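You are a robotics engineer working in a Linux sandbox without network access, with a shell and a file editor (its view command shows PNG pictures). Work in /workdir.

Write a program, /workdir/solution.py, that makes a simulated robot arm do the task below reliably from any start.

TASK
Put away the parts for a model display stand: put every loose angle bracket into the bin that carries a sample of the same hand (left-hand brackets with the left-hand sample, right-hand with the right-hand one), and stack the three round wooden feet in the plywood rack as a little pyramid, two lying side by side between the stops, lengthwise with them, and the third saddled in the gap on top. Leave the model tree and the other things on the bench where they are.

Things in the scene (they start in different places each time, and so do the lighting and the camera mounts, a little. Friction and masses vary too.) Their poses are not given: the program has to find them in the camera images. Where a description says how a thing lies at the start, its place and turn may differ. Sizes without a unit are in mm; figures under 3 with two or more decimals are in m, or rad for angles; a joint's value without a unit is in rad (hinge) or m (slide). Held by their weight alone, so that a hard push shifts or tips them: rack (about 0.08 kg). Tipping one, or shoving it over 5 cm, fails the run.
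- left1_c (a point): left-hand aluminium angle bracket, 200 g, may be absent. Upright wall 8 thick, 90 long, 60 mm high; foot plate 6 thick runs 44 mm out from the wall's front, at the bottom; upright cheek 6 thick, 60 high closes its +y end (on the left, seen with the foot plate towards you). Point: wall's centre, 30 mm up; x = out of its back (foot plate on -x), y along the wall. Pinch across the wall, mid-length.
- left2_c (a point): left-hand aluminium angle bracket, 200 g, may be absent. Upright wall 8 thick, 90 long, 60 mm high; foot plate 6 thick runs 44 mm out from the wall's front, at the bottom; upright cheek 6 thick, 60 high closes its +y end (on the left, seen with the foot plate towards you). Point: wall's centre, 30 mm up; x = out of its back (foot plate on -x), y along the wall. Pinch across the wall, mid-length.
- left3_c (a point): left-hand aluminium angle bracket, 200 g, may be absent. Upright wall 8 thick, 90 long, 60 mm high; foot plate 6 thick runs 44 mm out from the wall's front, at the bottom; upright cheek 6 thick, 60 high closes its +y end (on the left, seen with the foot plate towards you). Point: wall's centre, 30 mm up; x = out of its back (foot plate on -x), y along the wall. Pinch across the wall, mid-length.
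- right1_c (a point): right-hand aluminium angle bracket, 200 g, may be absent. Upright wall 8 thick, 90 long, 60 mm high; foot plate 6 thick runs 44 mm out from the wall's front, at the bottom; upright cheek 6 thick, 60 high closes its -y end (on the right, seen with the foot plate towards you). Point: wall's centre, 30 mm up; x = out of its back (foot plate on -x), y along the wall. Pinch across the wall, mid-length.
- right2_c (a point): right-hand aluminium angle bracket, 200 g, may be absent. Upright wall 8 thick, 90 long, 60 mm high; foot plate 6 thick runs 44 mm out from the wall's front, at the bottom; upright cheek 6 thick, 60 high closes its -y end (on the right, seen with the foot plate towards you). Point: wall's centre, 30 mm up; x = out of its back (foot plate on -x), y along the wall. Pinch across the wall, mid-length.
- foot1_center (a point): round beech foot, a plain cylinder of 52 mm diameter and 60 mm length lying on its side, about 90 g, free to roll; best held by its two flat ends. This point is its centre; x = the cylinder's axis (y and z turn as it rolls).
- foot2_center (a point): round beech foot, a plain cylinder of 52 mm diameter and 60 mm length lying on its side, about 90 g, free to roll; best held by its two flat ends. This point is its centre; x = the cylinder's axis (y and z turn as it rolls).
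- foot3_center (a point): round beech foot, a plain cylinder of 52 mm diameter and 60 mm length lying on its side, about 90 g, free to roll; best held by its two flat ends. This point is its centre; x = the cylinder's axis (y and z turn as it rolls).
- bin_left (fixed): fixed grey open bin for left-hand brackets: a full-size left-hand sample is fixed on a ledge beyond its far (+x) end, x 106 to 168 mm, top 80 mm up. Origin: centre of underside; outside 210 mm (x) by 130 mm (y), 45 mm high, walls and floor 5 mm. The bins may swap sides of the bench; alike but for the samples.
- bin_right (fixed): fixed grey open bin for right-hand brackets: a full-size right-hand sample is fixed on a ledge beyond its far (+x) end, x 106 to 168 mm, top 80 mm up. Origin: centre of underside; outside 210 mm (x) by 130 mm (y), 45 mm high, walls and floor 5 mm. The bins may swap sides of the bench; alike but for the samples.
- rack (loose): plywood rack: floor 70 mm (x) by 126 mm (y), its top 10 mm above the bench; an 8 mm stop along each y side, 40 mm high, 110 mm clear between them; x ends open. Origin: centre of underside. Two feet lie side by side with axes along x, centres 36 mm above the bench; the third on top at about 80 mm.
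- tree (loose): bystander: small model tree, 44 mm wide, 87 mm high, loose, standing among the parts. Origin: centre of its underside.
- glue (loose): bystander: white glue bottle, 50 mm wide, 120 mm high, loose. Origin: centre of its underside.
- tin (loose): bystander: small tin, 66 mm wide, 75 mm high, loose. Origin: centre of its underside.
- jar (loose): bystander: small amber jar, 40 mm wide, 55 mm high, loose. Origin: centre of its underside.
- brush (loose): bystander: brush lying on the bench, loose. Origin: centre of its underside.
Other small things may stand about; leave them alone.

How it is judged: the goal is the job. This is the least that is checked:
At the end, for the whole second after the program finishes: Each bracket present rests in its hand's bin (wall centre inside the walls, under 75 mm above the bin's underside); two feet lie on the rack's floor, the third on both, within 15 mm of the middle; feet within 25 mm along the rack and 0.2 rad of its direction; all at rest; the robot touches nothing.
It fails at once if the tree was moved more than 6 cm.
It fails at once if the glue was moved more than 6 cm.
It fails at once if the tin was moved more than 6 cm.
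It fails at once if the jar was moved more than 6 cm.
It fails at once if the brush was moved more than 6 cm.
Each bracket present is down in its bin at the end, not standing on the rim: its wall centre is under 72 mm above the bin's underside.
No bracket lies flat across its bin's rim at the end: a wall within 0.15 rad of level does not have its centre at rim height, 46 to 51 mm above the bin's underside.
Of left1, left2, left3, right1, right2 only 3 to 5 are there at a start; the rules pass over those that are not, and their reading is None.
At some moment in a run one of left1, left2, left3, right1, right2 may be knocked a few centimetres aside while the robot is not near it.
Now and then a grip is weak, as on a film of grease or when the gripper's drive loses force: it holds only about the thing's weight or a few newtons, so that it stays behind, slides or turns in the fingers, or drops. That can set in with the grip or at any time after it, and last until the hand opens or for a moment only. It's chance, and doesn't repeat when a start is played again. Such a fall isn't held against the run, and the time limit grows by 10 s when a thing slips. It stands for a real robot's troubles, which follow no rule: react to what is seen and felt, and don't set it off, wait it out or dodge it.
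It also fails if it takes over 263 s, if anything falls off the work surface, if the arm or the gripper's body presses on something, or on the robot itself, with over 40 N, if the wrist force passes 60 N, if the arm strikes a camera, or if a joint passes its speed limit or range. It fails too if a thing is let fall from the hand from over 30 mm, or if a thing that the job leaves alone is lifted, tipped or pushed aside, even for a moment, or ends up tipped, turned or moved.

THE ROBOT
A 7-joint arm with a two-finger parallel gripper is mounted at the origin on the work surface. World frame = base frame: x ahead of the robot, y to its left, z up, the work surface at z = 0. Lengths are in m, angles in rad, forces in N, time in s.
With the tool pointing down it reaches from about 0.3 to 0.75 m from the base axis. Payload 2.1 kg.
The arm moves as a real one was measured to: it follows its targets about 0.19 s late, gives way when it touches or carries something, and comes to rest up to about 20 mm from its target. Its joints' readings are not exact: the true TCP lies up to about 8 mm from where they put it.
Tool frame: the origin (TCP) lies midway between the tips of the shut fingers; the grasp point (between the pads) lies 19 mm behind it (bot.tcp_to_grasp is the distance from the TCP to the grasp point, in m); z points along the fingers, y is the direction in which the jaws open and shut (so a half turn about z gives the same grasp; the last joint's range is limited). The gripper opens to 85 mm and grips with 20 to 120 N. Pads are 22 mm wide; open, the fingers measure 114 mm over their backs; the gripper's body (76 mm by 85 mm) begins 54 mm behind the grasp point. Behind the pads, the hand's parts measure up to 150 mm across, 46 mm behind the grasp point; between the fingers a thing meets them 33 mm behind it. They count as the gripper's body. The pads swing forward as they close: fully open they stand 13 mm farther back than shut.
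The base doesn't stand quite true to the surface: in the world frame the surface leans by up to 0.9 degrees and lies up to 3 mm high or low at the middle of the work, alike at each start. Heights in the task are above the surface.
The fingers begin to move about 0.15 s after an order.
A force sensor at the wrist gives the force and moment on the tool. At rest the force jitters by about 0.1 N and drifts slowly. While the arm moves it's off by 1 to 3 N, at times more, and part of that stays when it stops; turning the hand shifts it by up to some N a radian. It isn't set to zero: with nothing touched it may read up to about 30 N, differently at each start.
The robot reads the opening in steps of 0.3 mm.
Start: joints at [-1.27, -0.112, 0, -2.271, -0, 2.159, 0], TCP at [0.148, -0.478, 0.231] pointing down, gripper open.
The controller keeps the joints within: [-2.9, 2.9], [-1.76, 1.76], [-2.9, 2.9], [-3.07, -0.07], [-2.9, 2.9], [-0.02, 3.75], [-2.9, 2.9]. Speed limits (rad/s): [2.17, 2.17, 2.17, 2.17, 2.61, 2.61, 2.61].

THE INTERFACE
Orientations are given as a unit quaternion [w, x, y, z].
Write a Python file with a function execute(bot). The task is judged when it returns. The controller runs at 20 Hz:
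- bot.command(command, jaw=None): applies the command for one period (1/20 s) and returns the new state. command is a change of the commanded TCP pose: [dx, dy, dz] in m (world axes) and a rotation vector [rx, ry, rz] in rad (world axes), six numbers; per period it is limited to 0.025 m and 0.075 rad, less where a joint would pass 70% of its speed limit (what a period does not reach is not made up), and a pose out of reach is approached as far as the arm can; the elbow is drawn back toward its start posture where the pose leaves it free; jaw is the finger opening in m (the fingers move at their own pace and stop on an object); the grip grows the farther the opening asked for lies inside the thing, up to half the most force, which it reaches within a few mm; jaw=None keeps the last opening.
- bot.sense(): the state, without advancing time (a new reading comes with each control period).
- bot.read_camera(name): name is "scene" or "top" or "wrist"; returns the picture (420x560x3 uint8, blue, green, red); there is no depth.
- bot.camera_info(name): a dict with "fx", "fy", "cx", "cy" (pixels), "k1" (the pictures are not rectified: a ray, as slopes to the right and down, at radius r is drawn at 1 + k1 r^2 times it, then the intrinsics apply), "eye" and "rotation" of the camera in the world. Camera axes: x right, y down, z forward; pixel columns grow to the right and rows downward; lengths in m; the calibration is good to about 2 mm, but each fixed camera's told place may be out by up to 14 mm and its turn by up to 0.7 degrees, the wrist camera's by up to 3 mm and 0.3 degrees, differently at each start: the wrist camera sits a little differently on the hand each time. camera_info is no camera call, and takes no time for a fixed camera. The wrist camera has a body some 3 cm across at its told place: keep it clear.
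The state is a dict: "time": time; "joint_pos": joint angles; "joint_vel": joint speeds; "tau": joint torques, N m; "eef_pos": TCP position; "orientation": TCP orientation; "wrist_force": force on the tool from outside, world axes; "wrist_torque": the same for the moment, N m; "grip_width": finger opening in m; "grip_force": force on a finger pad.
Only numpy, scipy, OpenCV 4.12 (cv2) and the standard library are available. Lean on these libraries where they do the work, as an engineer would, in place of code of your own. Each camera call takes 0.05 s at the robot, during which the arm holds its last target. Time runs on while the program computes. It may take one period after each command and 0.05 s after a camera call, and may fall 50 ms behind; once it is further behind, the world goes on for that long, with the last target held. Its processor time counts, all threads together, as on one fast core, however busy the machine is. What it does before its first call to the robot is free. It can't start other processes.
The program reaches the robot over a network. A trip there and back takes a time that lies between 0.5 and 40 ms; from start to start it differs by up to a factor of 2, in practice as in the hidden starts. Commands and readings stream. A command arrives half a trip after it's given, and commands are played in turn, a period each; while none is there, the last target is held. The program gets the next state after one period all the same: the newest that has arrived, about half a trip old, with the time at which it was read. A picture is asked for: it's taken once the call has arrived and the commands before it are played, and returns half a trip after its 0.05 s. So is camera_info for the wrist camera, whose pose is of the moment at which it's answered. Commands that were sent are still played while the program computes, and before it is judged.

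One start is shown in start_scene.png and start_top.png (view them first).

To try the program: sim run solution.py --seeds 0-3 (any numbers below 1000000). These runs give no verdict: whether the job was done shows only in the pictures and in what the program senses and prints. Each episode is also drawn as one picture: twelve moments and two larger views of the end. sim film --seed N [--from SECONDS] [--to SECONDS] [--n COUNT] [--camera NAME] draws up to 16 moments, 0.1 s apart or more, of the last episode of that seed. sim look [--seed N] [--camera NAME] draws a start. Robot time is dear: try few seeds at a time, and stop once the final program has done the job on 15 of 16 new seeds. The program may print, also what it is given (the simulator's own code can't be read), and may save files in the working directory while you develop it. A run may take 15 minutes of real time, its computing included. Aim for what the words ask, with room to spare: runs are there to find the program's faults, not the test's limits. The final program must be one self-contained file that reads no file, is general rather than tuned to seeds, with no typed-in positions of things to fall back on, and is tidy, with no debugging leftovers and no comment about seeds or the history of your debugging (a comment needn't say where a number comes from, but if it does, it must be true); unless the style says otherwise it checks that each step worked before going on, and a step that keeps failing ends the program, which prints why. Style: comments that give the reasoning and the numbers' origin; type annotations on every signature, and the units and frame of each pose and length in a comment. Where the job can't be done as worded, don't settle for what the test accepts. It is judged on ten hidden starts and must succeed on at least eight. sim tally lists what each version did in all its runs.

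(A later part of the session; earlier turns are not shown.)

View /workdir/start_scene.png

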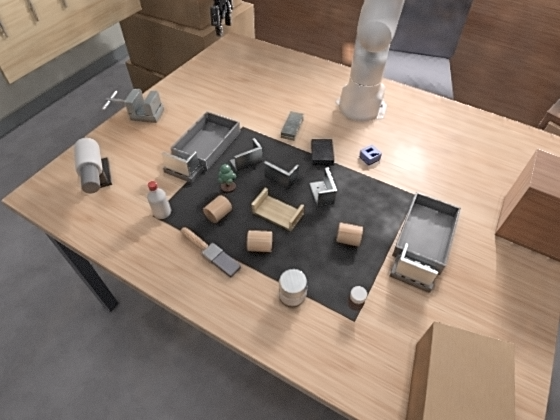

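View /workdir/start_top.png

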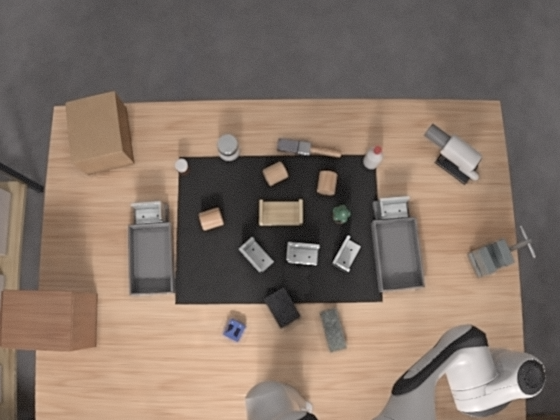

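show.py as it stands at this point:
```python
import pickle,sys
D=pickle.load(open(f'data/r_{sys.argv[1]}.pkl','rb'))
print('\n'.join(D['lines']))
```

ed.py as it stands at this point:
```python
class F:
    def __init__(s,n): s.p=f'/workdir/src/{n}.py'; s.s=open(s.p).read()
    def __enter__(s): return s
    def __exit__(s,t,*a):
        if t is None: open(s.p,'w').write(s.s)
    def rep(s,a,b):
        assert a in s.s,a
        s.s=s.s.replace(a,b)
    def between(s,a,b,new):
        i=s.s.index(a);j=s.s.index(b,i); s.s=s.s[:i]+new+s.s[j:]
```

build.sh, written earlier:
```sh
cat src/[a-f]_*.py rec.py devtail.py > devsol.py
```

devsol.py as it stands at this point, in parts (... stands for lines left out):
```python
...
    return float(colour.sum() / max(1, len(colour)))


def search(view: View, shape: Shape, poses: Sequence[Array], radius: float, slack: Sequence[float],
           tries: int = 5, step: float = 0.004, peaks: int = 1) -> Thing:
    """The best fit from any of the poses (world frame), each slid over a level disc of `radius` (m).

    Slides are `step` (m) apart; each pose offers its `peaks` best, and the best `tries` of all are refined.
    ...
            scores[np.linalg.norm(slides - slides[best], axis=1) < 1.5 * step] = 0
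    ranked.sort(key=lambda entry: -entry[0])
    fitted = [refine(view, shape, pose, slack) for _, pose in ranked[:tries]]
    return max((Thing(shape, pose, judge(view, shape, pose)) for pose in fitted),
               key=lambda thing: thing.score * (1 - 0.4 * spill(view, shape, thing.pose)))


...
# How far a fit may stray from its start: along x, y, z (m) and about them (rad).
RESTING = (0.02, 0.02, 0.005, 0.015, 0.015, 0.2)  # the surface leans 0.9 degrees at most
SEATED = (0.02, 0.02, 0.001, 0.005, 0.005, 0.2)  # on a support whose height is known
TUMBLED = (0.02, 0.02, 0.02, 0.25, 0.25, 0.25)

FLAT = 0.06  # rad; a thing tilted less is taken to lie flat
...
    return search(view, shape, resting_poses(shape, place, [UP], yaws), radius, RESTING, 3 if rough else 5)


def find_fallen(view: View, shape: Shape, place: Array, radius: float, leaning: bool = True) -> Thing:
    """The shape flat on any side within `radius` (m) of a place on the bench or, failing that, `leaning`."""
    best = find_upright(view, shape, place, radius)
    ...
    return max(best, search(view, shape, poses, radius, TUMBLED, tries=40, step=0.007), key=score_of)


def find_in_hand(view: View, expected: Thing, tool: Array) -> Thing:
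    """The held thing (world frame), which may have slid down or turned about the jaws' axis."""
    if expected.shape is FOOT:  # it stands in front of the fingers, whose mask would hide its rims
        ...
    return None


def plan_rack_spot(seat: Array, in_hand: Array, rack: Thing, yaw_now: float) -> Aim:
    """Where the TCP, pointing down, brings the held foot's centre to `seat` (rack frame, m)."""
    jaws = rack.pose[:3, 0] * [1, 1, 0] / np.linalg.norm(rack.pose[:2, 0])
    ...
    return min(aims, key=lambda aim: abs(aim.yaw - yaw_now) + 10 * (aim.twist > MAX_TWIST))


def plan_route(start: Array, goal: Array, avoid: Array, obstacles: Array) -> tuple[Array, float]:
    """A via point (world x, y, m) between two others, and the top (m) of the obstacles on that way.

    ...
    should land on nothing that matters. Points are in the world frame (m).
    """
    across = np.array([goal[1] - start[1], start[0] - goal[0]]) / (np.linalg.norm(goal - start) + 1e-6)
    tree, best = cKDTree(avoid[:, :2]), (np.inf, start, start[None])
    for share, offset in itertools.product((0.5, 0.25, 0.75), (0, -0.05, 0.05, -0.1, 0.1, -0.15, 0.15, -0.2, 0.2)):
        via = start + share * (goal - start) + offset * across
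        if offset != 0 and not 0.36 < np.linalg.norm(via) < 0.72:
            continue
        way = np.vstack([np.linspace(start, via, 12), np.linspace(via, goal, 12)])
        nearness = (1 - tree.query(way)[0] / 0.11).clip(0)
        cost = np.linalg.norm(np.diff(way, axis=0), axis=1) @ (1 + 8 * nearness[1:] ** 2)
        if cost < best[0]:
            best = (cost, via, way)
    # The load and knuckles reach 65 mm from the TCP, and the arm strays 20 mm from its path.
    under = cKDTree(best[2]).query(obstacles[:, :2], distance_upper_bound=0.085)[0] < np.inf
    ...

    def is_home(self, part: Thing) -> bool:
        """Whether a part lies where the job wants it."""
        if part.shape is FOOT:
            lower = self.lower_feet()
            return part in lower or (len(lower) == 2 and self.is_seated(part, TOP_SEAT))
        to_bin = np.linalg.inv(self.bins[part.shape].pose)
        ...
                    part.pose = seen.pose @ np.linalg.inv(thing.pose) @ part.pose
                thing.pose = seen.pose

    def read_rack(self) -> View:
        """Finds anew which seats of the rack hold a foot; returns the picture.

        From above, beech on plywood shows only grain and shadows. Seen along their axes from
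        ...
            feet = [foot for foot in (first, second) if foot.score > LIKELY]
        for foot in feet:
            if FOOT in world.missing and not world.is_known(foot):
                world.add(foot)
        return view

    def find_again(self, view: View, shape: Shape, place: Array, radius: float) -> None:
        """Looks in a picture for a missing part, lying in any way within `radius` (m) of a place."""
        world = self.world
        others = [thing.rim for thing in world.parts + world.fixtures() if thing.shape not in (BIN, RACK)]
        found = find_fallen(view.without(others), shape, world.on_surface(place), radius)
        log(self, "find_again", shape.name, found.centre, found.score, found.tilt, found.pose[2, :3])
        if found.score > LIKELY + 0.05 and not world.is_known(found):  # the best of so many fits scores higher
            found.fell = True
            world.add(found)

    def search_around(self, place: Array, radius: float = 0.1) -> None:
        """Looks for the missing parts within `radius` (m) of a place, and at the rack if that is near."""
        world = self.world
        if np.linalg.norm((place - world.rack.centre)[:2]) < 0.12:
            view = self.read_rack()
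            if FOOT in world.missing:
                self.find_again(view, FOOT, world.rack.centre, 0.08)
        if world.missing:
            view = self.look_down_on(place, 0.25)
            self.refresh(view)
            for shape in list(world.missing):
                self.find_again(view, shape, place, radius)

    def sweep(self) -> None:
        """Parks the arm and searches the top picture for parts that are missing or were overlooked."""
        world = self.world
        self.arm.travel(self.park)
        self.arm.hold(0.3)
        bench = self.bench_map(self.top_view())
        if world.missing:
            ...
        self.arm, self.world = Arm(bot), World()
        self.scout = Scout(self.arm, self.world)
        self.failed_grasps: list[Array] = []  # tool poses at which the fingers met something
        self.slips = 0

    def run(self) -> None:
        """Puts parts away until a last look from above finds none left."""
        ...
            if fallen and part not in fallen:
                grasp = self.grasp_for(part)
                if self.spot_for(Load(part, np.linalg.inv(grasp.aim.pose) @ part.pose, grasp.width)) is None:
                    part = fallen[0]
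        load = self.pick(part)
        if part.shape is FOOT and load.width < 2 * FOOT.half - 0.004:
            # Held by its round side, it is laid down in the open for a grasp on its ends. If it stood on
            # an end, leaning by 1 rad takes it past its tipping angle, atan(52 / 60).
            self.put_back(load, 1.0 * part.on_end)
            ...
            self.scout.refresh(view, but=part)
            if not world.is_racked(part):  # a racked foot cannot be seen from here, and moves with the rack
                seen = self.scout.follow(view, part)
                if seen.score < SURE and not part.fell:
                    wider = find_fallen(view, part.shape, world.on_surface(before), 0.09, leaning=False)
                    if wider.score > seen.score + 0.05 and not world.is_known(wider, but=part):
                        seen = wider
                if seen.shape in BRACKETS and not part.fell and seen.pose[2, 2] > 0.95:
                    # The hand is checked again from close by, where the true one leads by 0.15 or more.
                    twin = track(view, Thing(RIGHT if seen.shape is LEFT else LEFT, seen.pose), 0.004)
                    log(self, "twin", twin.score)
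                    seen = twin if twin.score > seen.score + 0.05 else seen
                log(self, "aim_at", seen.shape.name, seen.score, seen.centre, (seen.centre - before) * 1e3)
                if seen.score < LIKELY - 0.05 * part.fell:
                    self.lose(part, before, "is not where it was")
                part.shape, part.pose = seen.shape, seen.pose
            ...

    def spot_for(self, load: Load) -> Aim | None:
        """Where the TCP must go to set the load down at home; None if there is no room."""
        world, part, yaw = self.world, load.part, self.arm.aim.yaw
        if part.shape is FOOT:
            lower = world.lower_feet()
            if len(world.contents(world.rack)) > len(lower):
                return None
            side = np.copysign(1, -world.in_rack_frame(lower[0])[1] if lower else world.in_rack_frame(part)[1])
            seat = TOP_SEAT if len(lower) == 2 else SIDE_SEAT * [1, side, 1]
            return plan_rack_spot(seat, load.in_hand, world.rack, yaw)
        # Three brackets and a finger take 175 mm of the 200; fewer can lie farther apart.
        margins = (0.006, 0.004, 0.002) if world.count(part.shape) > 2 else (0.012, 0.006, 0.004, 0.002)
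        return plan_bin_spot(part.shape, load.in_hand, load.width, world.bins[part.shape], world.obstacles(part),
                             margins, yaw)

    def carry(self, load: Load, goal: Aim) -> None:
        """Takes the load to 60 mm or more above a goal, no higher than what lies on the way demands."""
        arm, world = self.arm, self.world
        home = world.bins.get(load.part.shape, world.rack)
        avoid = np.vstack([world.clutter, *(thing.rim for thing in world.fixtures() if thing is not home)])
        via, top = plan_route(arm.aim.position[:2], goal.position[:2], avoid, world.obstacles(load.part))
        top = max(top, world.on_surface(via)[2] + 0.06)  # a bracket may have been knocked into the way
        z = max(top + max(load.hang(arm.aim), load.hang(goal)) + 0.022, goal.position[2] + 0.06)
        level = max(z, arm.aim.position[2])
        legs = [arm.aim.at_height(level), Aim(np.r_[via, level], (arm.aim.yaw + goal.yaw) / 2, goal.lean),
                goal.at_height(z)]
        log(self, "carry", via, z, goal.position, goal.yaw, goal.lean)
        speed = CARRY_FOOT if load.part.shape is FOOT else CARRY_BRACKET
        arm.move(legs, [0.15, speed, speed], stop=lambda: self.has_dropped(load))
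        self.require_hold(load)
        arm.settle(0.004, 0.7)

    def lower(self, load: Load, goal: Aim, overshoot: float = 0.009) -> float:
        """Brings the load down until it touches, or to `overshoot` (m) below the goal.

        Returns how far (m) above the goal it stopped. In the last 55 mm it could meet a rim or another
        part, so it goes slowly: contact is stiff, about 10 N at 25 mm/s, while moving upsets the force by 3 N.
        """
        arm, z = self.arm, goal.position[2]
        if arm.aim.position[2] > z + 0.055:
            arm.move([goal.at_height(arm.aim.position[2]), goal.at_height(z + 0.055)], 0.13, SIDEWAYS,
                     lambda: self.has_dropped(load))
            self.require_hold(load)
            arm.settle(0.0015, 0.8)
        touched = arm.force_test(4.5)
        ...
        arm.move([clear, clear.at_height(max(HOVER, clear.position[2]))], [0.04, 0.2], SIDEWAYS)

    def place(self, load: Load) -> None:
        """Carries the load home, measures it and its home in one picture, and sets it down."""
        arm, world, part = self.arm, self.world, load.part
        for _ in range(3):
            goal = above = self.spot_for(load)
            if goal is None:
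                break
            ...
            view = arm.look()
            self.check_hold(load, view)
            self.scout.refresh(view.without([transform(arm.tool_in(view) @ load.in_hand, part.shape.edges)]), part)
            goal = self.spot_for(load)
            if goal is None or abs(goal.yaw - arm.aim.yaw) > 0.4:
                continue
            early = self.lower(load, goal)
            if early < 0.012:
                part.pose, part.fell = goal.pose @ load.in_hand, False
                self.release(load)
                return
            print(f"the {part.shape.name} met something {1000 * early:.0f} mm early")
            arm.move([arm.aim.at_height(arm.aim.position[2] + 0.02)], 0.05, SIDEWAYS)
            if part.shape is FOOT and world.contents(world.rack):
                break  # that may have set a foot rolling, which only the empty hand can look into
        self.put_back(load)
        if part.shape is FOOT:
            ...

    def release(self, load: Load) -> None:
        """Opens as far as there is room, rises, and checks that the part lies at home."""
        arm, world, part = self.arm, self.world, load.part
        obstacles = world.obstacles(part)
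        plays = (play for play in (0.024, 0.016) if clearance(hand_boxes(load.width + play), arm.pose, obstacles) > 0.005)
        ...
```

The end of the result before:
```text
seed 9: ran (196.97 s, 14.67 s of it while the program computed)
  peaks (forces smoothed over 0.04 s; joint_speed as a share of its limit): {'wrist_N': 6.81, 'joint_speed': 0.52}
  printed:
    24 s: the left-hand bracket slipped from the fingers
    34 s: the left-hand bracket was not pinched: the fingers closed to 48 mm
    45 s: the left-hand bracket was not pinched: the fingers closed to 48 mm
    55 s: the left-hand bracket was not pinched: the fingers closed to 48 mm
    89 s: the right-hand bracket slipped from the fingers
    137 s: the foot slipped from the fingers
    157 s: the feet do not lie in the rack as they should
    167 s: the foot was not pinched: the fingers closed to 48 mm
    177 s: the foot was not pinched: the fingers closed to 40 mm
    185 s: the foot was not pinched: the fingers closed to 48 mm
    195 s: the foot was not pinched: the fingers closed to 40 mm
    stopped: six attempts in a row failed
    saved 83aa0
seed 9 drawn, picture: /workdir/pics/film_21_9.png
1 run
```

```bash
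cd /workdir; python show.py 83aa0 | grep -v refresh | awk '$1>14 || /##/'
```

View /workdir/pics/film_21_9.png

```text
16.7 v7 at grasp [2.5 -0.5 -0.1 -3.0 -0.9 -0.2] 0.008 0.030 [-0.004 -0.005 0.000] 0.794 0.050
17.1 v7 closed 0.007 61.958
18.1 v8 in hand 0.678 [0.1 -0.4 1.4] [0.004 0.006 -0.001] 61.163
18.1 v8 carry [0.533 0.055] 0.146 [0.361 -0.329 0.041] -1.502 [0.014 0.009 0.000]
20.4 v8 DROP [0.513 -0.013 0.139]
24.3 v9   wider 0.984 [-17.0 -29.9 -1.0]
24.3 v9 find_again left-hand bracket [0.498 -0.125 0.019] 0.895 0.118 [0.993 0.084 0.082]
## 24 s: the left-hand bracket slipped from the fingers
26.8 v10 aim_at left-hand bracket 0.632 [0.500 -0.124 0.023] [1.9 1.3 3.9]
29.6 v10 at grasp [-1.7 0.3 1.4 -2.5 -0.6 1.4] 0.060 0.082 [-0.013 -0.235 0.000] -0.830 0.013
30.1 v10 closed 0.048 0.028
33.8 v11 find_again left-hand bracket [0.493 -0.126 0.007] 0.889 0.047 [0.999 0.027 0.039]
## 34 s: the left-hand bracket was not pinched: the fingers closed to 48 mm
37.2 v12 aim_at left-hand bracket 0.549 [0.492 -0.127 0.007] [-0.917 -0.319 -0.218]
40.2 v12 at grasp [0.8 -0.9 -0.6 -0.3 1.8 -0.1] 0.060 0.082 [-0.000 -0.000 0.000] -0.862 0.005
40.7 v12 closed 0.048 0.000
44.6 v13 find_again left-hand bracket [0.489 -0.128 0.008] 0.888 0.047 [0.999 0.018 0.044]
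## 45 s: the left-hand bracket was not pinched: the fingers closed to 48 mm
47.4 v14   wider 0.707 [-50.0 44.2 1.3]
47.4 v14 aim_at left-hand bracket 0.551 [0.488 -0.129 0.008] [-1.2 -0.7 -0.2]
50.6 v14 at grasp [1.0 -0.5 -0.4 0.4 1.5 -0.1] 0.060 0.082 [-0.000 -0.000 0.000] -0.891 0.007
51.1 v14 closed 0.048 0.000
55.0 v15   wider 0.636 [-50.7 41.2 0.6]
55.0 v15 find_again left-hand bracket [0.483 -0.132 0.037] 0.854 0.009 [-0.004 -0.007 1.000]
## 55 s: the left-hand bracket was not pinched: the fingers closed to 48 mm
58.1 v16   wider 0.660 [-49.5 44.2 1.0]
58.1 v16 aim_at left-hand bracket 0.836 [0.484 -0.128 0.035] [1.0 3.7 -2.0]
60.9 v16 at grasp [1.8 -0.4 0.4 -0.4 -2.1 0.1] 0.008 0.030 [-0.003 0.000 0.000] -0.926 0.031
61.3 v16 closed 0.007 60.052
62.3 v17 in hand 0.669 [-2.3 -0.1 1.8] [0.002 0.001 0.001] 59.487
62.3 v17 carry [0.397 -0.275] 0.118 [0.364 -0.331 0.040] -1.500 [0.012 0.011 0.000]
65.0 v18 in hand 0.656 [0.238 0.037 0.633] [0.000 -0.003 -0.001] 59.503
68.2 v18 lowered [-0.093 -0.151 -0.778] True 61.538
70.9 v19 released 0.743 [-0.3 -1.2 0.5] [-0.062 -0.001 0.035]
73.7 v20 twin 0.494
73.7 v20 aim_at right-hand bracket 0.795 [0.341 -0.135 0.033] [-53.0 42.8 -1.0]
75.6 v21 twin 0.532
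75.6 v21 aim_at right-hand bracket 0.837 [0.342 -0.134 0.034] [0.6 0.9 1.0]
78.3 v21 at grasp [1.1 -0.5 1.5 -4.0 -1.5 3.7] 0.008 0.030 [-0.001 0.001 0.000] 0.077 0.045
78.7 v21 closed 0.007 59.283
79.7 v22 in hand 0.750 [0.823 -0.645 -0.225] [0.010 -0.004 0.004] 59.330
79.7 v22 carry [0.329 0.300] 0.143 [0.393 0.446 0.042] 1.673 [0.006 -0.004 0.000]
83.1 v22 DROP [0.351 0.359 0.144]
88.6 v23 find_again right-hand bracket [0.435 0.463 0.041] 0.784 0.020 [-1.000 -0.019 0.004]
## 89 s: the right-hand bracket slipped from the fingers
92.2 v24 twin 0.575
92.2 v24 aim_at left-hand bracket 0.852 [0.559 -0.195 0.034] [0.4 -3.0 -0.3]
94.9 v24 at grasp [1.4 -0.5 -0.4 0.3 1.3 0.2] 0.008 0.030 [-0.004 0.001 0.000] -0.684 0.031
95.3 v24 closed 0.007 61.438
96.3 v25 in hand 0.679 [-2.2 -0.2 1.6] [-0.000 0.008 -0.002] 60.784
96.3 v25 carry [0.424 -0.180] 0.124 [0.428 -0.322 0.040] -1.498 [0.002 0.002 0.000]
99.1 v26 in hand 0.638 [0.275 0.188 0.937] [0.002 -0.007 0.002] 60.805
102.4 v26 lowered [0.5 0.2 -1.2] True 61.608
105.1 v27 released 0.726 [0.4 -1.2 0.1] [0.002 -0.001 0.035]
107.1 v28 aim_at foot 0.958 [0.414 -0.086 0.030] [0.031 0.052 0.246]
110.0 v28 at grasp [1.2 -0.2 0.2 0.7 -0.2 -0.2] 0.060 0.082 [-0.000 -0.000 0.000] -2.104 0.041
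110.4 v28 closed 0.059 64.476
111.4 v29 in hand 0.842 [-1.7 -0.5 1.6] [0.002 0.000 -0.006] 64.564
111.4 v29 carry [0.459 -0.077] 0.170 [0.595 -0.050 0.110] -1.813 [0.000 0.000 0.000]
114.7 v30 in hand 0.815 [0.413 0.150 0.680] [0.000 -0.000 0.001] 64.494
118.9 v30 lowered [-0.2 0.2 -3.1] True 66.489
123.3 v31 read_rack 0.716 [-0.004 0.030 0.036]
123.3 v31 read_rack 0.411 [0.009 -0.022 0.036]
125.5 v32 aim_at foot 0.969 [0.656 -0.145 0.030] [1.6 2.1 -0.2]
128.4 v32 at grasp [1.3 -1.0 -1.4 -3.2 3.7 1.5] 0.060 0.082 [-0.000 0.000 0.000] -1.364 0.027
128.8 v32 closed 0.059 64.598
129.8 v33 in hand 0.867 [-2.6 -0.4 1.6] [0.008 0.000 -0.004] 64.766
129.8 v33 carry [0.612 -0.071] 0.170 [0.598 -0.046 0.110] -1.812 [0.000 0.000 0.000]
131.3 v33 DROP [0.649 -0.117 0.164]
135.7 v34 read_rack 0.396 [0.006 0.037 0.036]
135.7 v34 read_rack 0.369 [0.003 -0.037 0.036]
135.7 v34 find_again foot [0.595 0.022 0.035] 0.790 0.004 [0.004 0.000 1.000]
137.3 v35 find_again foot [0.594 -0.037 0.050] 0.757 0.117 [-0.117 -0.006 0.993]
## 137 s: the foot slipped from the fingers
143.2 v36 at grasp [2.1 -0.4 -0.2 -1.3 -0.5 3.5] 0.060 0.082 [0.000 -0.004 0.000] -1.549 0.008
143.6 v36 closed 0.059 64.525
144.6 v37 in hand 0.772 [-0.8 -0.2 -1.9] [0.002 0.000 0.000] 64.625
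144.6 v37 carry [0.598 -0.013] 0.170 [0.599 -0.047 0.110] -1.817 [0.000 0.000 0.000]
147.0 v38 in hand 0.785 [-0.166 -0.257 -0.522] [0.001 0.000 -0.005] 64.513
151.5 v38 lowered [-0.2 -0.5 -2.1] True 65.567
155.9 v39 read_rack 0.688 [-0.004 -0.026 0.035]
155.9 v39 read_rack 0.447 [0.009 0.024 0.036]
157.0 v40 read_rack 0.665 [-0.004 -0.026 0.035]
157.0 v40 read_rack 0.423 [0.009 0.024 0.036]
157.0 v40 find_again foot [0.591 0.028 0.062] 0.697 0.370 [0.361 -0.494 0.791]
## 157 s: the feet do not lie in the rack as they should
162.3 v41 at grasp [-1.1 0.3 1.4 4.7 -0.4 -3.8] 0.060 0.082 [-0.088 -0.359 0.000] 1.330 0.012
162.8 v41 closed 0.048 0.000
167.1 v42 read_rack 0.717 [-0.003 -0.027 0.035]
167.1 v42 read_rack 0.473 [0.010 0.023 0.036]
167.1 v42 find_again foot [0.571 -0.013 0.069] 0.771 0.011 [0.011 0.001 1.000]
## 167 s: the foot was not pinched: the fingers closed to 48 mm
172.5 v43 at grasp [1.9 -0.1 0.8 -0.4 -0.9 -0.3] 0.052 0.074 [0.010 -0.002 0.000] 1.336 0.015
173.0 v43 closed 0.040 0.000
177.3 v44 read_rack 0.700 [-0.004 -0.027 0.035]
177.3 v44 read_rack 0.450 [0.003 0.024 0.036]
177.3 v44 find_again foot [0.572 -0.014 0.073] 0.774 0.003 [-0.003 -0.002 1.000]
## 177 s: the foot was not pinched: the fingers closed to 40 mm
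181.5 v45 at grasp [-0.8 0.4 1.4 1.1 -2.3 -0.6] 0.060 0.082 [-0.075 -0.291 0.000] -0.244 0.011
182.0 v45 closed 0.048 0.000
185.0 v46 read_rack 0.724 [-0.003 -0.027 0.035]
185.0 v46 read_rack 0.479 [0.010 0.024 0.036]
185.0 v46 find_again foot [0.571 -0.012 0.070] 0.783 0.006 [0.006 0.000 1.000]
## 185 s: the foot was not pinched: the fingers closed to 48 mm
190.4 v47 at grasp [1.9 0.2 0.9 0.0 -0.9 -0.3] 0.052 0.074 [0.004 -0.001 0.000] 1.335 0.015
190.9 v47 closed 0.040 0.000
195.2 v48 read_rack 0.689 [-0.003 -0.027 0.035]
195.2 v48 read_rack 0.467 [0.009 0.023 0.036]
195.2 v48 find_again foot [0.572 -0.013 0.073] 0.773 0.005 [0.005 -0.003 1.000]
## 195 s: the foot was not pinched: the fingers closed to 40 mm
## stopped: six attempts in a row failed
```

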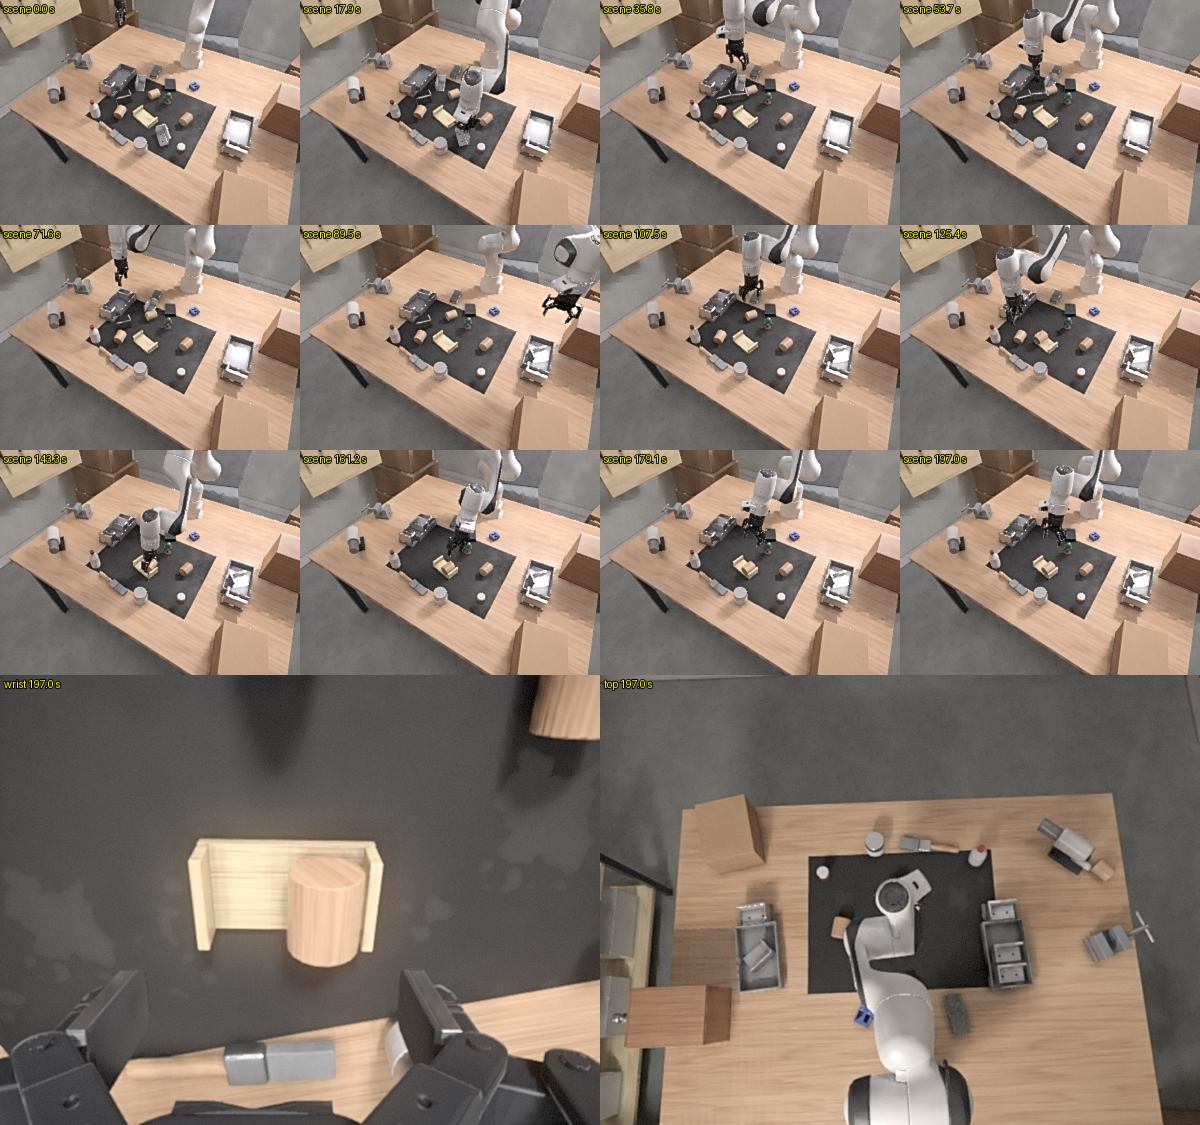

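```bash
cd /workdir; cp data/r_83aa0.pkl data/drop1.pkl; python - <<'E'
from ed import F
with F('b_vision') as f:
    f.rep('''def search(view: View, shape: Shape, poses: Sequence[Array], radius: float, slack: Sequence[float],
           tries: int = 5, step: float = 0.004, peaks: int = 1) -> Thing:
    """The best fit from any of the poses''','''def candidates(view: View, shape: Shape, poses: Sequence[Array], radius: float, slack: Sequence[float],
               tries: int, step: float, peaks: int) -> list[Thing]:
    """Fits, best first, from the poses''')
    f.rep('''    return max((Thing(shape, pose, judge(view, shape, pose)) for pose in fitted),
               key=lambda thing: thing.score * (1 - 0.4 * spill(view, shape, thing.pose)))''','''    return sorted((Thing(shape, pose, judge(view, shape, pose)) for pose in fitted),
                  key=lambda thing: thing.score * (0.4 * spill(view, shape, thing.pose) - 1))


def search(view: View, shape: Shape, poses: Sequence[Array], radius: float, slack: Sequence[float],
           tries: int = 5, step: float = 0.004, peaks: int = 1) -> Thing:
    """The best of the candidates; the arguments are theirs."""
    return candidates(view, shape, poses, radius, slack, tries, step, peaks)[0]''')
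    f.between("def find_fallen","def find_in_hand",'''def find_fallen(views: Sequence[View], shape: Shape, place: Array, radius: float) -> Thing:
    """The shape lying in any way within `radius` (m) of a place on the bench, scored by the worse of two views.

    Among so many poses some fit one picture by chance, or at the wrong distance; they fail in the other.
    """
    def confirmed(first: View, second: View, poses: list[Array], slack: Sequence[float], tries: int,
                  step: float) -> list[Thing]:
        found = [thing for thing in candidates(first, shape, poses, radius, slack, tries, step, 1)
                 if thing.underside[2] > place[2] - 0.008][:8]
        for thing in found:
            other = search(second, shape, [thing.pose], 0.004, UNTURNED, tries=2, step=0.002, peaks=2)
            thing.score = min(thing.score, other.score)
        return found

    yaws = np.arange(0, 2 * np.pi, np.pi / 18)
    if shape is FOOT:  # on its side or on an end; on the bench or on the rack's floor
        flat = [pose for z in (0.0, 0.01) for up, turns in ((UP, yaws[:18]), (np.eye(3)[0], yaws[:1]))
                for pose in resting_poses(shape, place + UP * z, [up], turns)]
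    else:  # between the heights of the bench and a bin's floor
        flat = resting_poses(shape, place + UP * 0.002, [*np.eye(3), *-np.eye(3)], yaws)
    found = [Thing(shape, flat[0])]
    for first, second in (views, views[::-1]):
        found += confirmed(first, second, flat, SEATED, 16, 0.005)
    if max(map(score_of, found)) < SURE:
        # Leaning on a rim or a neighbour, or lying on top: orientations about 0.2 rad from one another.
        rotations = Rotation.random(400 if shape is FOOT else 2000, rng=0).as_matrix()
        leaning = [make_pose(rotation, place + UP * (shape.rest_height(rotation) + z) - rotation @ shape.centre)
                   for rotation, z in zip(rotations, itertools.cycle((0.003, 0.003, 0.015, 0.04)))]
        found += confirmed(views[0], views[1], leaning[::2] + leaning[1::2], TUMBLED, 40, 0.007)
    return max(found, key=score_of)


''')
    f.rep("leaning[::2] + leaning[1::2]","leaning")
    f.rep("TUMBLED = (","UNTURNED = (0.002, 0.002, 0.001, 0.005, 0.005, 0.005)  # the same pose, seen from another posture\nTUMBLED = (")
with F('e_plan') as f:
    f.between("def plan_rack_spot","def plan_route",'''def plan_rack_spot(seat: Array, in_hand: Array, rack: Thing, yaw: float) -> Aim:
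    """Where the TCP, pointing down at about `yaw` (rad), brings the held foot to `seat` (rack frame, m)."""
    along = np.arctan2(rack.pose[1, 1], rack.pose[0, 1])
    aim = Aim(transform(rack.pose, seat), yaw + wrap(along - yaw, np.pi))
    return Aim(aim.position - aim.pose[:3, :3] @ in_hand[:3, 3], aim.yaw)


''')
    f.between("def plan_route","    across =",'''def plan_route(start: Array, goal: Array, avoid: Array) -> Array:
    """Points (world x, y, m) along a way with one bend, from `start` to `goal`.

    The way keeps off the world points (m) to `avoid` where a short detour allows: a load that
    slips should land on nothing that matters.
    """
''')
    f.rep("(np.inf, start, start[None])","(np.inf, start[None])")
    f.rep("np.vstack([np.linspace(start, via, 12), np.linspace(via, goal, 12)])","np.vstack([np.linspace(start, via, 20, endpoint=False), np.linspace(via, goal, 20)])")
    f.s=f.s[:f.s.index("            best = (cost, via, way)")]+'''            best = (cost, way)
    return best[1]


def plan_heights(way: Array, obstacles: Array, ground: float, hang: float, girth: float) -> Array:
    """The lowest safe TCP height (world frame, m) at each point of a way, over obstacle points (m).

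    `ground` is the height to clear everywhere; the load hangs `hang` below the TCP and reaches
    `girth` sideways (all m). In motion the arm strays up to 20 mm from its path, which is the margin.
    """
    tree, needed = cKDTree(obstacles[:, :2]), np.full(len(way), ground + hang)
    for reach, below in ((girth, hang), (0.07, -0.045), (0.095, -0.12)):  # the load, the knuckles, the camera
        tops = [obstacles[near, 2].max(initial=0.0) for near in tree.query_ball_point(way, reach + 0.02)]
        needed = np.maximum(needed, np.add(tops, below))
    # No slope steeper than 1 in 1, so that rounded corners cut nothing off.
    apart = np.linalg.norm(way[:, None] - way, axis=2)
    return (needed - apart).max(axis=1) + 0.02


'''
with F('f_task') as f:
    f.rep("    def read_rack(self) -> View:","    def read_rack(self) -> None:")
    f.rep("hold a foot; returns the picture.","hold a foot.")
    f.rep("                world.add(foot)\n        return view\n",'''                world.add(foot)

    def sight_rack(self, near_yaw: float) -> tuple[Thing, float]:
        """The rack as it reads with the hand turned as for placing a foot, and that yaw (rad).

        The reading errors are then those of the placing, and no foot need be held high for a look.
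        """
        rack = self.world.rack
        along = np.arctan2(rack.pose[1, 1], rack.pose[0, 1])
        aims = [Aim.from_pose(Aim(rack.centre, along + half_turn).pose) for half_turn in (0, np.pi)]
        aim = min(aims, key=lambda aim: abs(aim.yaw - near_yaw) + 10 * (aim.twist > MAX_TWIST))
        self.refresh(self.look_from(aim.at_height(HOVER)))
        return Thing(RACK, rack.pose), aim.yaw
''')
    f.between("    def find_again(","    def sweep(",'''    def search_around(self, place: Array, radius: float = 0.1) -> None:
        """Looks for the missing parts within `radius` (m) of a place, and at the rack if that is near."""
        world = self.world
        if np.linalg.norm((place - world.rack.centre)[:2]) < 0.12:
            self.read_rack()
        if not world.missing:
            return
        views = [self.look_down_on(place + [0, side, 0], 0.26) for side in (-0.07, 0.07)]
        self.refresh(views[1])
        for shape in list(world.missing):
            others = [thing.rim for thing in world.parts + world.fixtures() if thing.shape not in (BIN, RACK)]
            found = find_fallen([view.without(others) for view in views], shape, world.on_surface(place), radius)
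            log(self, "find_again", shape.name, found.centre, found.score, found.tilt, found.pose[2, :3], place)
            if found.score > LIKELY and not world.is_known(found):
                found.fell = True
                world.add(found)

''')
    f.between("                if seen.score < SURE and not part.fell:","                if seen.shape in BRACKETS",'''                if seen.score < SURE and not part.fell:  # knocked aside, perhaps
                    wider = find_upright(view, part.shape, world.on_surface(before), 0.09)
                    if wider.score > seen.score + 0.05 and not world.is_known(wider, but=part):
                        seen = wider
''')
    f.rep("                if seen.score < LIKELY - 0.05 * part.fell:","                if seen.score < (LIKELY if part.fell else (LIKELY + SURE) / 2):  # one that fell is confirmed already")
    f.rep("        self.slips = 0\n","        self.sighting: tuple[Thing, float] | None = None  # see Scout.sight_rack\n        self.slips = 0\n")
    f.rep("                    part = fallen[0]\n","                    part = fallen[0]\n        else:\n            self.sighting = self.scout.sight_rack(self.grasp_for(part).aim.yaw)\n")
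    f.rep("load.in_hand, world.rack, yaw)","load.in_hand, *self.sighting)")
    f.rep("        world, part, yaw = self.world, load.part, self.arm.aim.yaw\n","        world, part = self.world, load.part\n")
    f.rep("                             margins, yaw)","                             margins, self.arm.aim.yaw)")
    f.between("    def carry(","    def lower(",'''    def carry(self, load: Load, goal: Aim) -> None:
        """Takes the load to above a goal, as low as the way allows: what slips from low down stays near."""
        arm, world, part = self.arm, self.world, load.part
        home = world.bins.get(part.shape, world.rack)
        avoid = [world.clutter, *(thing.rim for thing in world.fixtures() if thing is not home)]
        if part.shape is FOOT:
            avoid += [other.rim for other in world.parts if other is not part and not world.is_home(other)]
        way = plan_route(arm.aim.position[:2], goal.position[:2], np.vstack(avoid))
        # While a bracket is loose, it may have been knocked into the way unseen.
        unsure = world.missing or any(other.shape in BRACKETS and other is not part and not world.is_home(other)
                                      for other in world.parts)
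        ground = world.on_surface(goal.position)[2] + 0.06 * bool(unsure)
        girth = np.linalg.norm(transform(arm.aim.pose @ load.in_hand, part.shape.edges)[:, :2]
                               - arm.aim.position[:2], axis=1).max()
        heights = plan_heights(way, world.obstacles(part), ground, max(map(load.hang, (arm.aim, goal))),
                               max(girth, load.width / 2 + 0.018))
        # From 65 mm above a bin's spot the camera sees enough of the bin past the load.
        heights[-1] = max(heights[-1], goal.position[2] + (0.025 if part.shape is FOOT else 0.065))
        gone = np.r_[0, np.cumsum(np.linalg.norm(np.diff(way, axis=0), axis=1) + 1e-6)]
        turning = arm.aim.vector[3:] + np.outer(gone / gone[-1], (goal.vector - arm.aim.vector)[3:])
        legs = [Aim(np.r_[xy, z], row[0], row[1:]) for xy, z, row in zip(way, heights, turning)]
        log(self, "carry", heights[::5], goal.position, goal.yaw, goal.lean)
        speed = CARRY_FOOT if part.shape is FOOT else CARRY_BRACKET
        arm.move(legs, [0.1] + [speed] * (len(legs) - 1), stop=lambda: self.has_dropped(load))
        self.require_hold(load)
        arm.settle(0.004, 0.7)

''')
    f.between("        if arm.aim.position[2] > z + 0.055:","        touched =",'''        height = arm.aim.position[2]
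        arm.move([goal.at_height(height), goal.at_height(min(height, z + 0.055))], 0.12, SIDEWAYS,
                 lambda: self.has_dropped(load))
        self.require_hold(load)
        arm.settle(0.0015, 0.8 if overshoot else 0.0)
''')
    f.between("            goal = above = self.spot_for(load)","            goal = self.spot_for(load)\n            if goal is None or abs",'''            goal = self.spot_for(load)
            if goal is None:
                break
            self.carry(load, goal)
            view = arm.look()
            self.check_hold(load, view)
            if part.shape in BRACKETS:
                self.scout.refresh(view.without([transform(arm.tool_in(view) @ load.in_hand, part.shape.edges)]), part)
''')
    f.rep("Carries the load home, measures it and its home in one picture, and sets it down.","Carries the load home, measures it (and a bin, in the same picture) again, and sets it down.")
    f.rep("            if part.shape is FOOT and world.contents(world.rack):\n                break  # that may have set a foot rolling, which only the empty hand can look into","            if part.shape is FOOT:\n                break  # only the empty hand can see what is wrong in the rack")
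    f.rep("        arm, world, part = self.arm, self.world, load.part\n        for _ in range(3):","        arm, part = self.arm, load.part\n        for _ in range(3):")
E
sh build.sh; (cat devsol.py; echo "DROPS={False:{1:.35,3:.12},True:{2:.07}}"; cat inj_drop.py) > x.py; sim run x.py --seeds 9; python show.py 83aa0 | grep -v refresh | awk '$1>14 || /##/'
```

```text
seed 9: ran (186.05 s, 20.77 s of it while the program computed)
  peaks (forces smoothed over 0.04 s; joint_speed as a share of its limit): {'wrist_N': 6.51, 'joint_speed': 0.5}
  printed:
    26 s: the left-hand bracket slipped from the fingers
    49 s: the right-hand bracket is not where it was
    68 s: the right-hand bracket slipped from the fingers
    126 s: the foot slipped from the fingers
    165 s: the foot could not be held by its ends where it lay, and was moved
    done: 2 left-hand and 1 right-hand brackets are in their bins, and the feet are stacked
    saved 83aa0
seed 9 drawn, picture: /workdir/pics/film_22_9.png
1 run
14.3 v7 twin 0.517
14.3 v7 aim_at left-hand bracket 0.812 [0.669 0.138 0.036] [-2.0 3.1 -0.1]
17.1 v7 at grasp [2.5 -0.6 -0.1 -3.0 -0.9 -0.2] 0.008 0.030 [-0.004 -0.005 0.000] 0.793 0.050
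17.5 v7 closed 0.007 61.598
18.5 v8 in hand 0.686 [0.0 -0.4 1.5] [0.004 0.004 -0.002] 61.084
18.5 v8 carry [0.116 0.116 0.116 0.129 0.144 0.144 0.119 0.119] [0.361 -0.329 0.041] -1.503 [0.010 0.008 0.000]
20.5 v8 DROP [0.512 -0.013 0.139]
25.5 v10   wider 0.895 [-26.4 -46.6 -0.3]
25.5 v10 find_again left-hand bracket [0.490 -0.114 0.037] 0.707 0.003 [-0.003 -0.001 1.000] [0.469 -0.105 0.120]
## 26 s: the left-hand bracket slipped from the fingers
30.5 v11 aim_at left-hand bracket 0.858 [0.489 -0.111 0.035] [-0.7 2.3 -2.1]
32.9 v11 at grasp [1.3 -0.9 0.3 -2.1 -2.0 0.7] 0.008 0.030 [-0.006 0.001 0.000] -0.376 0.031
33.3 v11 closed 0.007 60.096
34.3 v12 in hand 0.642 [-1.6 -0.3 0.8] [0.001 0.003 -0.001] 59.925
34.3 v12 carry [0.116 0.116 0.116 0.116 0.116 0.116 0.116 0.115] [0.362 -0.330 0.040] -1.504 [0.014 0.008 0.000]
37.2 v13 in hand 0.670 [0.197 0.180 0.753] [0.001 -0.004 0.001] 59.879
40.5 v13 lowered [-1.2 0.8 -0.2] True 63.808
43.2 v14 released 0.716 [-0.4 -1.5 0.4] [-0.061 -0.001 0.035]
45.9 v15   wider 0.889 [8.4 20.0 -1.4]
45.9 v15 twin 0.511
45.9 v15 aim_at right-hand bracket 0.582 [0.338 -0.141 0.032] [-56.2 36.4 -2.6]
49.0 v17 find_again right-hand bracket [0.346 -0.144 0.036] 0.782 0.002 [0.001 -0.001 1.000] [0.395 -0.178 0.035]
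## 49 s: the right-hand bracket is not where it was
53.2 v18 aim_at right-hand bracket 0.823 [0.345 -0.141 0.034] [-1.0 3.1 -1.8]
56.0 v18 at grasp [1.6 -0.2 1.3 -0.2 -2.3 -0.2] 0.008 0.030 [-0.001 0.001 0.000] 0.013 0.045
56.4 v18 closed 0.007 59.364
57.3 v19 in hand 0.753 [-0.692 -0.631 0.624] [0.003 -0.007 -0.003] 59.520
57.3 v19 carry [0.117 0.119 0.142 0.130 0.117 0.117 0.117 0.117] [0.395 0.447 0.043] 1.670 [0.010 -0.001 0.000]
60.7 v19 DROP [0.347 0.343 0.118]
67.5 v21 find_again right-hand bracket [0.392 0.446 0.043] 0.737 0.168 [0.109 0.127 -0.986] [0.397 0.447 0.115]
## 68 s: the right-hand bracket slipped from the fingers
76.9 v22 twin 0.592
76.9 v22 aim_at left-hand bracket 0.871 [0.560 -0.196 0.034] [0.3 3.1 -0.2]
79.5 v22 at grasp [1.9 -0.7 0.4 -0.8 -0.4 0.7] 0.008 0.030 [-0.002 -0.000 0.000] -0.727 0.031
79.9 v22 closed 0.007 61.088
80.9 v23 in hand 0.681 [-2.4 -0.1 1.9] [-0.003 0.006 -0.002] 60.666
80.9 v23 carry [0.108 0.101 0.101 0.108 0.108 0.114 0.136 0.136] [0.432 -0.326 0.041] -1.499 [0.004 -0.003 0.000]
83.9 v24 in hand 0.652 [0.228 -0.083 0.509] [-0.002 -0.006 0.001] 60.690
87.3 v24 lowered [0.343 0.253 -0.787] True 61.661
90.0 v25 released 0.776 [0.3 -1.5 0.2] [0.004 -0.001 0.035]
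94.0 v27 aim_at foot 0.935 [0.416 -0.081 0.030] [2.6 3.7 -0.3]
96.8 v27 at grasp [1.3 -1.0 0.1 -3.5 0.3 1.8] 0.060 0.082 [-0.000 -0.000 0.000] -2.071 0.041
97.2 v27 closed 0.059 64.510
98.2 v28 in hand 0.779 [-1.7 -0.7 1.2] [0.011 0.001 -0.010] 64.601
98.2 v28 carry [0.060 0.067 0.067 0.067 0.067 0.073 0.073 0.073] [0.602 -0.035 0.023] -1.813 [0.000 0.000 0.000]
100.9 v29 in hand 0.808 [0.458 0.237 0.717] [-0.002 -0.000 0.003] 64.522
103.3 v29 lowered [-0.3 -0.3 -2.7] True 66.479
107.7 v30 read_rack 0.691 [-0.003 0.030 0.036]
107.7 v30 read_rack 0.358 [0.009 -0.021 0.036]
111.9 v32 aim_at foot 0.966 [0.656 -0.145 0.030] [-1.1 2.1 -0.3]
114.8 v32 at grasp [1.6 -0.4 -1.7 -0.3 2.6 -4.0] 0.060 0.082 [0.000 -0.000 0.000] -1.365 0.027
115.2 v32 closed 0.059 64.759
116.1 v33 in hand 0.857 [-2.4 -0.4 1.3] [0.005 0.000 -0.006] 65.019
116.1 v33 carry [0.067 0.096 0.097 0.097 0.097 0.097 0.097 0.097] [0.615 0.019 0.025] -1.815 [0.000 0.000 0.000]
117.7 v33 DROP [0.639 -0.046 0.089]
123.4 v34 read_rack 0.675 [-0.003 0.030 0.036]
123.4 v34 read_rack 0.371 [0.009 -0.023 0.036]
126.2 v36 find_again foot [0.670 -0.057 0.031] 0.829 0.000 [0.000 -0.000 1.000] [0.615 0.019 0.097]
## 126 s: the foot slipped from the fingers
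130.8 v38 aim_at foot 0.958 [0.511 0.196 0.031] [-1.0 4.0 0.1]
133.5 v38 at grasp [1.7 0.9 -0.1 2.2 -0.5 -0.9] 0.060 0.082 [-0.000 -0.000 0.000] 1.380 0.050
133.9 v38 closed 0.059 64.629
134.8 v39 in hand 0.845 [2.4 -0.7 2.1] [0.002 -0.000 -0.003] 64.735
134.8 v39 carry [0.034 0.034 0.058 0.073 0.078 0.090 0.094 0.095] [0.614 0.015 0.023] 1.329 [0.000 0.000 0.000]
137.8 v40 in hand 0.824 [0.151 0.012 0.261] [-0.000 0.000 -0.000] 64.734
141.0 v40 lowered [-0.5 0.3 -1.8] True 66.049
145.4 v41 read_rack 0.722 [-0.002 -0.023 0.036]
145.4 v41 read_rack 0.723 [-0.004 0.030 0.036]
150.5 v43 aim_at foot 0.751 [0.667 -0.056 0.030] [-0.887 -0.117 -0.399]
153.4 v43 at grasp [1.6 -0.4 -1.5 -0.9 2.4 0.5] 0.052 0.074 [0.000 0.000 0.000] -0.106 0.013
153.8 v43 closed 0.050 62.197
154.8 v44 in hand 0.707 [-1.5 -0.5 0.9] [-0.000 -0.011 0.009] 62.510
154.8 v44 carry [0.097 0.097 0.097 0.090 0.069 0.057 0.045 0.036] [0.516 -0.150 0.016] -0.106 [0.000 0.000 0.000]
159.8 v44 lowered [-0.4 0.2 -1.4] True 63.047
164.5 v46 find_again foot [0.515 -0.158 0.030] 0.855 0.000 [-0.000 -0.000 1.000] [0.516 -0.150 0.034]
## 165 s: the foot could not be held by its ends where it lay, and was moved
169.4 v48 aim_at foot 0.979 [0.518 -0.153 0.030] [3.2 4.9 -0.1]
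172.0 v48 at grasp [1.8 -0.6 -0.1 -1.0 -1.0 0.8] 0.060 0.082 [-0.000 -0.000 0.000] -1.687 0.050
172.4 v48 closed 0.059 64.620
173.4 v49 in hand 0.850 [-1.9 -0.5 1.8] [0.006 0.001 -0.010] 64.619
173.4 v49 carry [0.035 0.067 0.095 0.096 0.096 0.096 0.096 0.096] [0.608 -0.008 0.067] -1.814 [0.000 0.000 0.000]
176.0 v50 in hand 0.774 [0.171 0.023 0.208] [-0.002 0.000 -0.002] 64.698
177.8 v50 lowered [2.1 0.2 -1.9] True 64.935
182.0 v51 read_rack 0.673 [-0.003 -0.000 0.079]
182.0 v51 read_rack 0.615 [-0.004 0.030 0.036]
182.0 v51 read_rack 0.728 [-0.002 -0.030 0.036]
## done: 2 left-hand and 1 right-hand brackets are in their bins, and the feet are stacked
```

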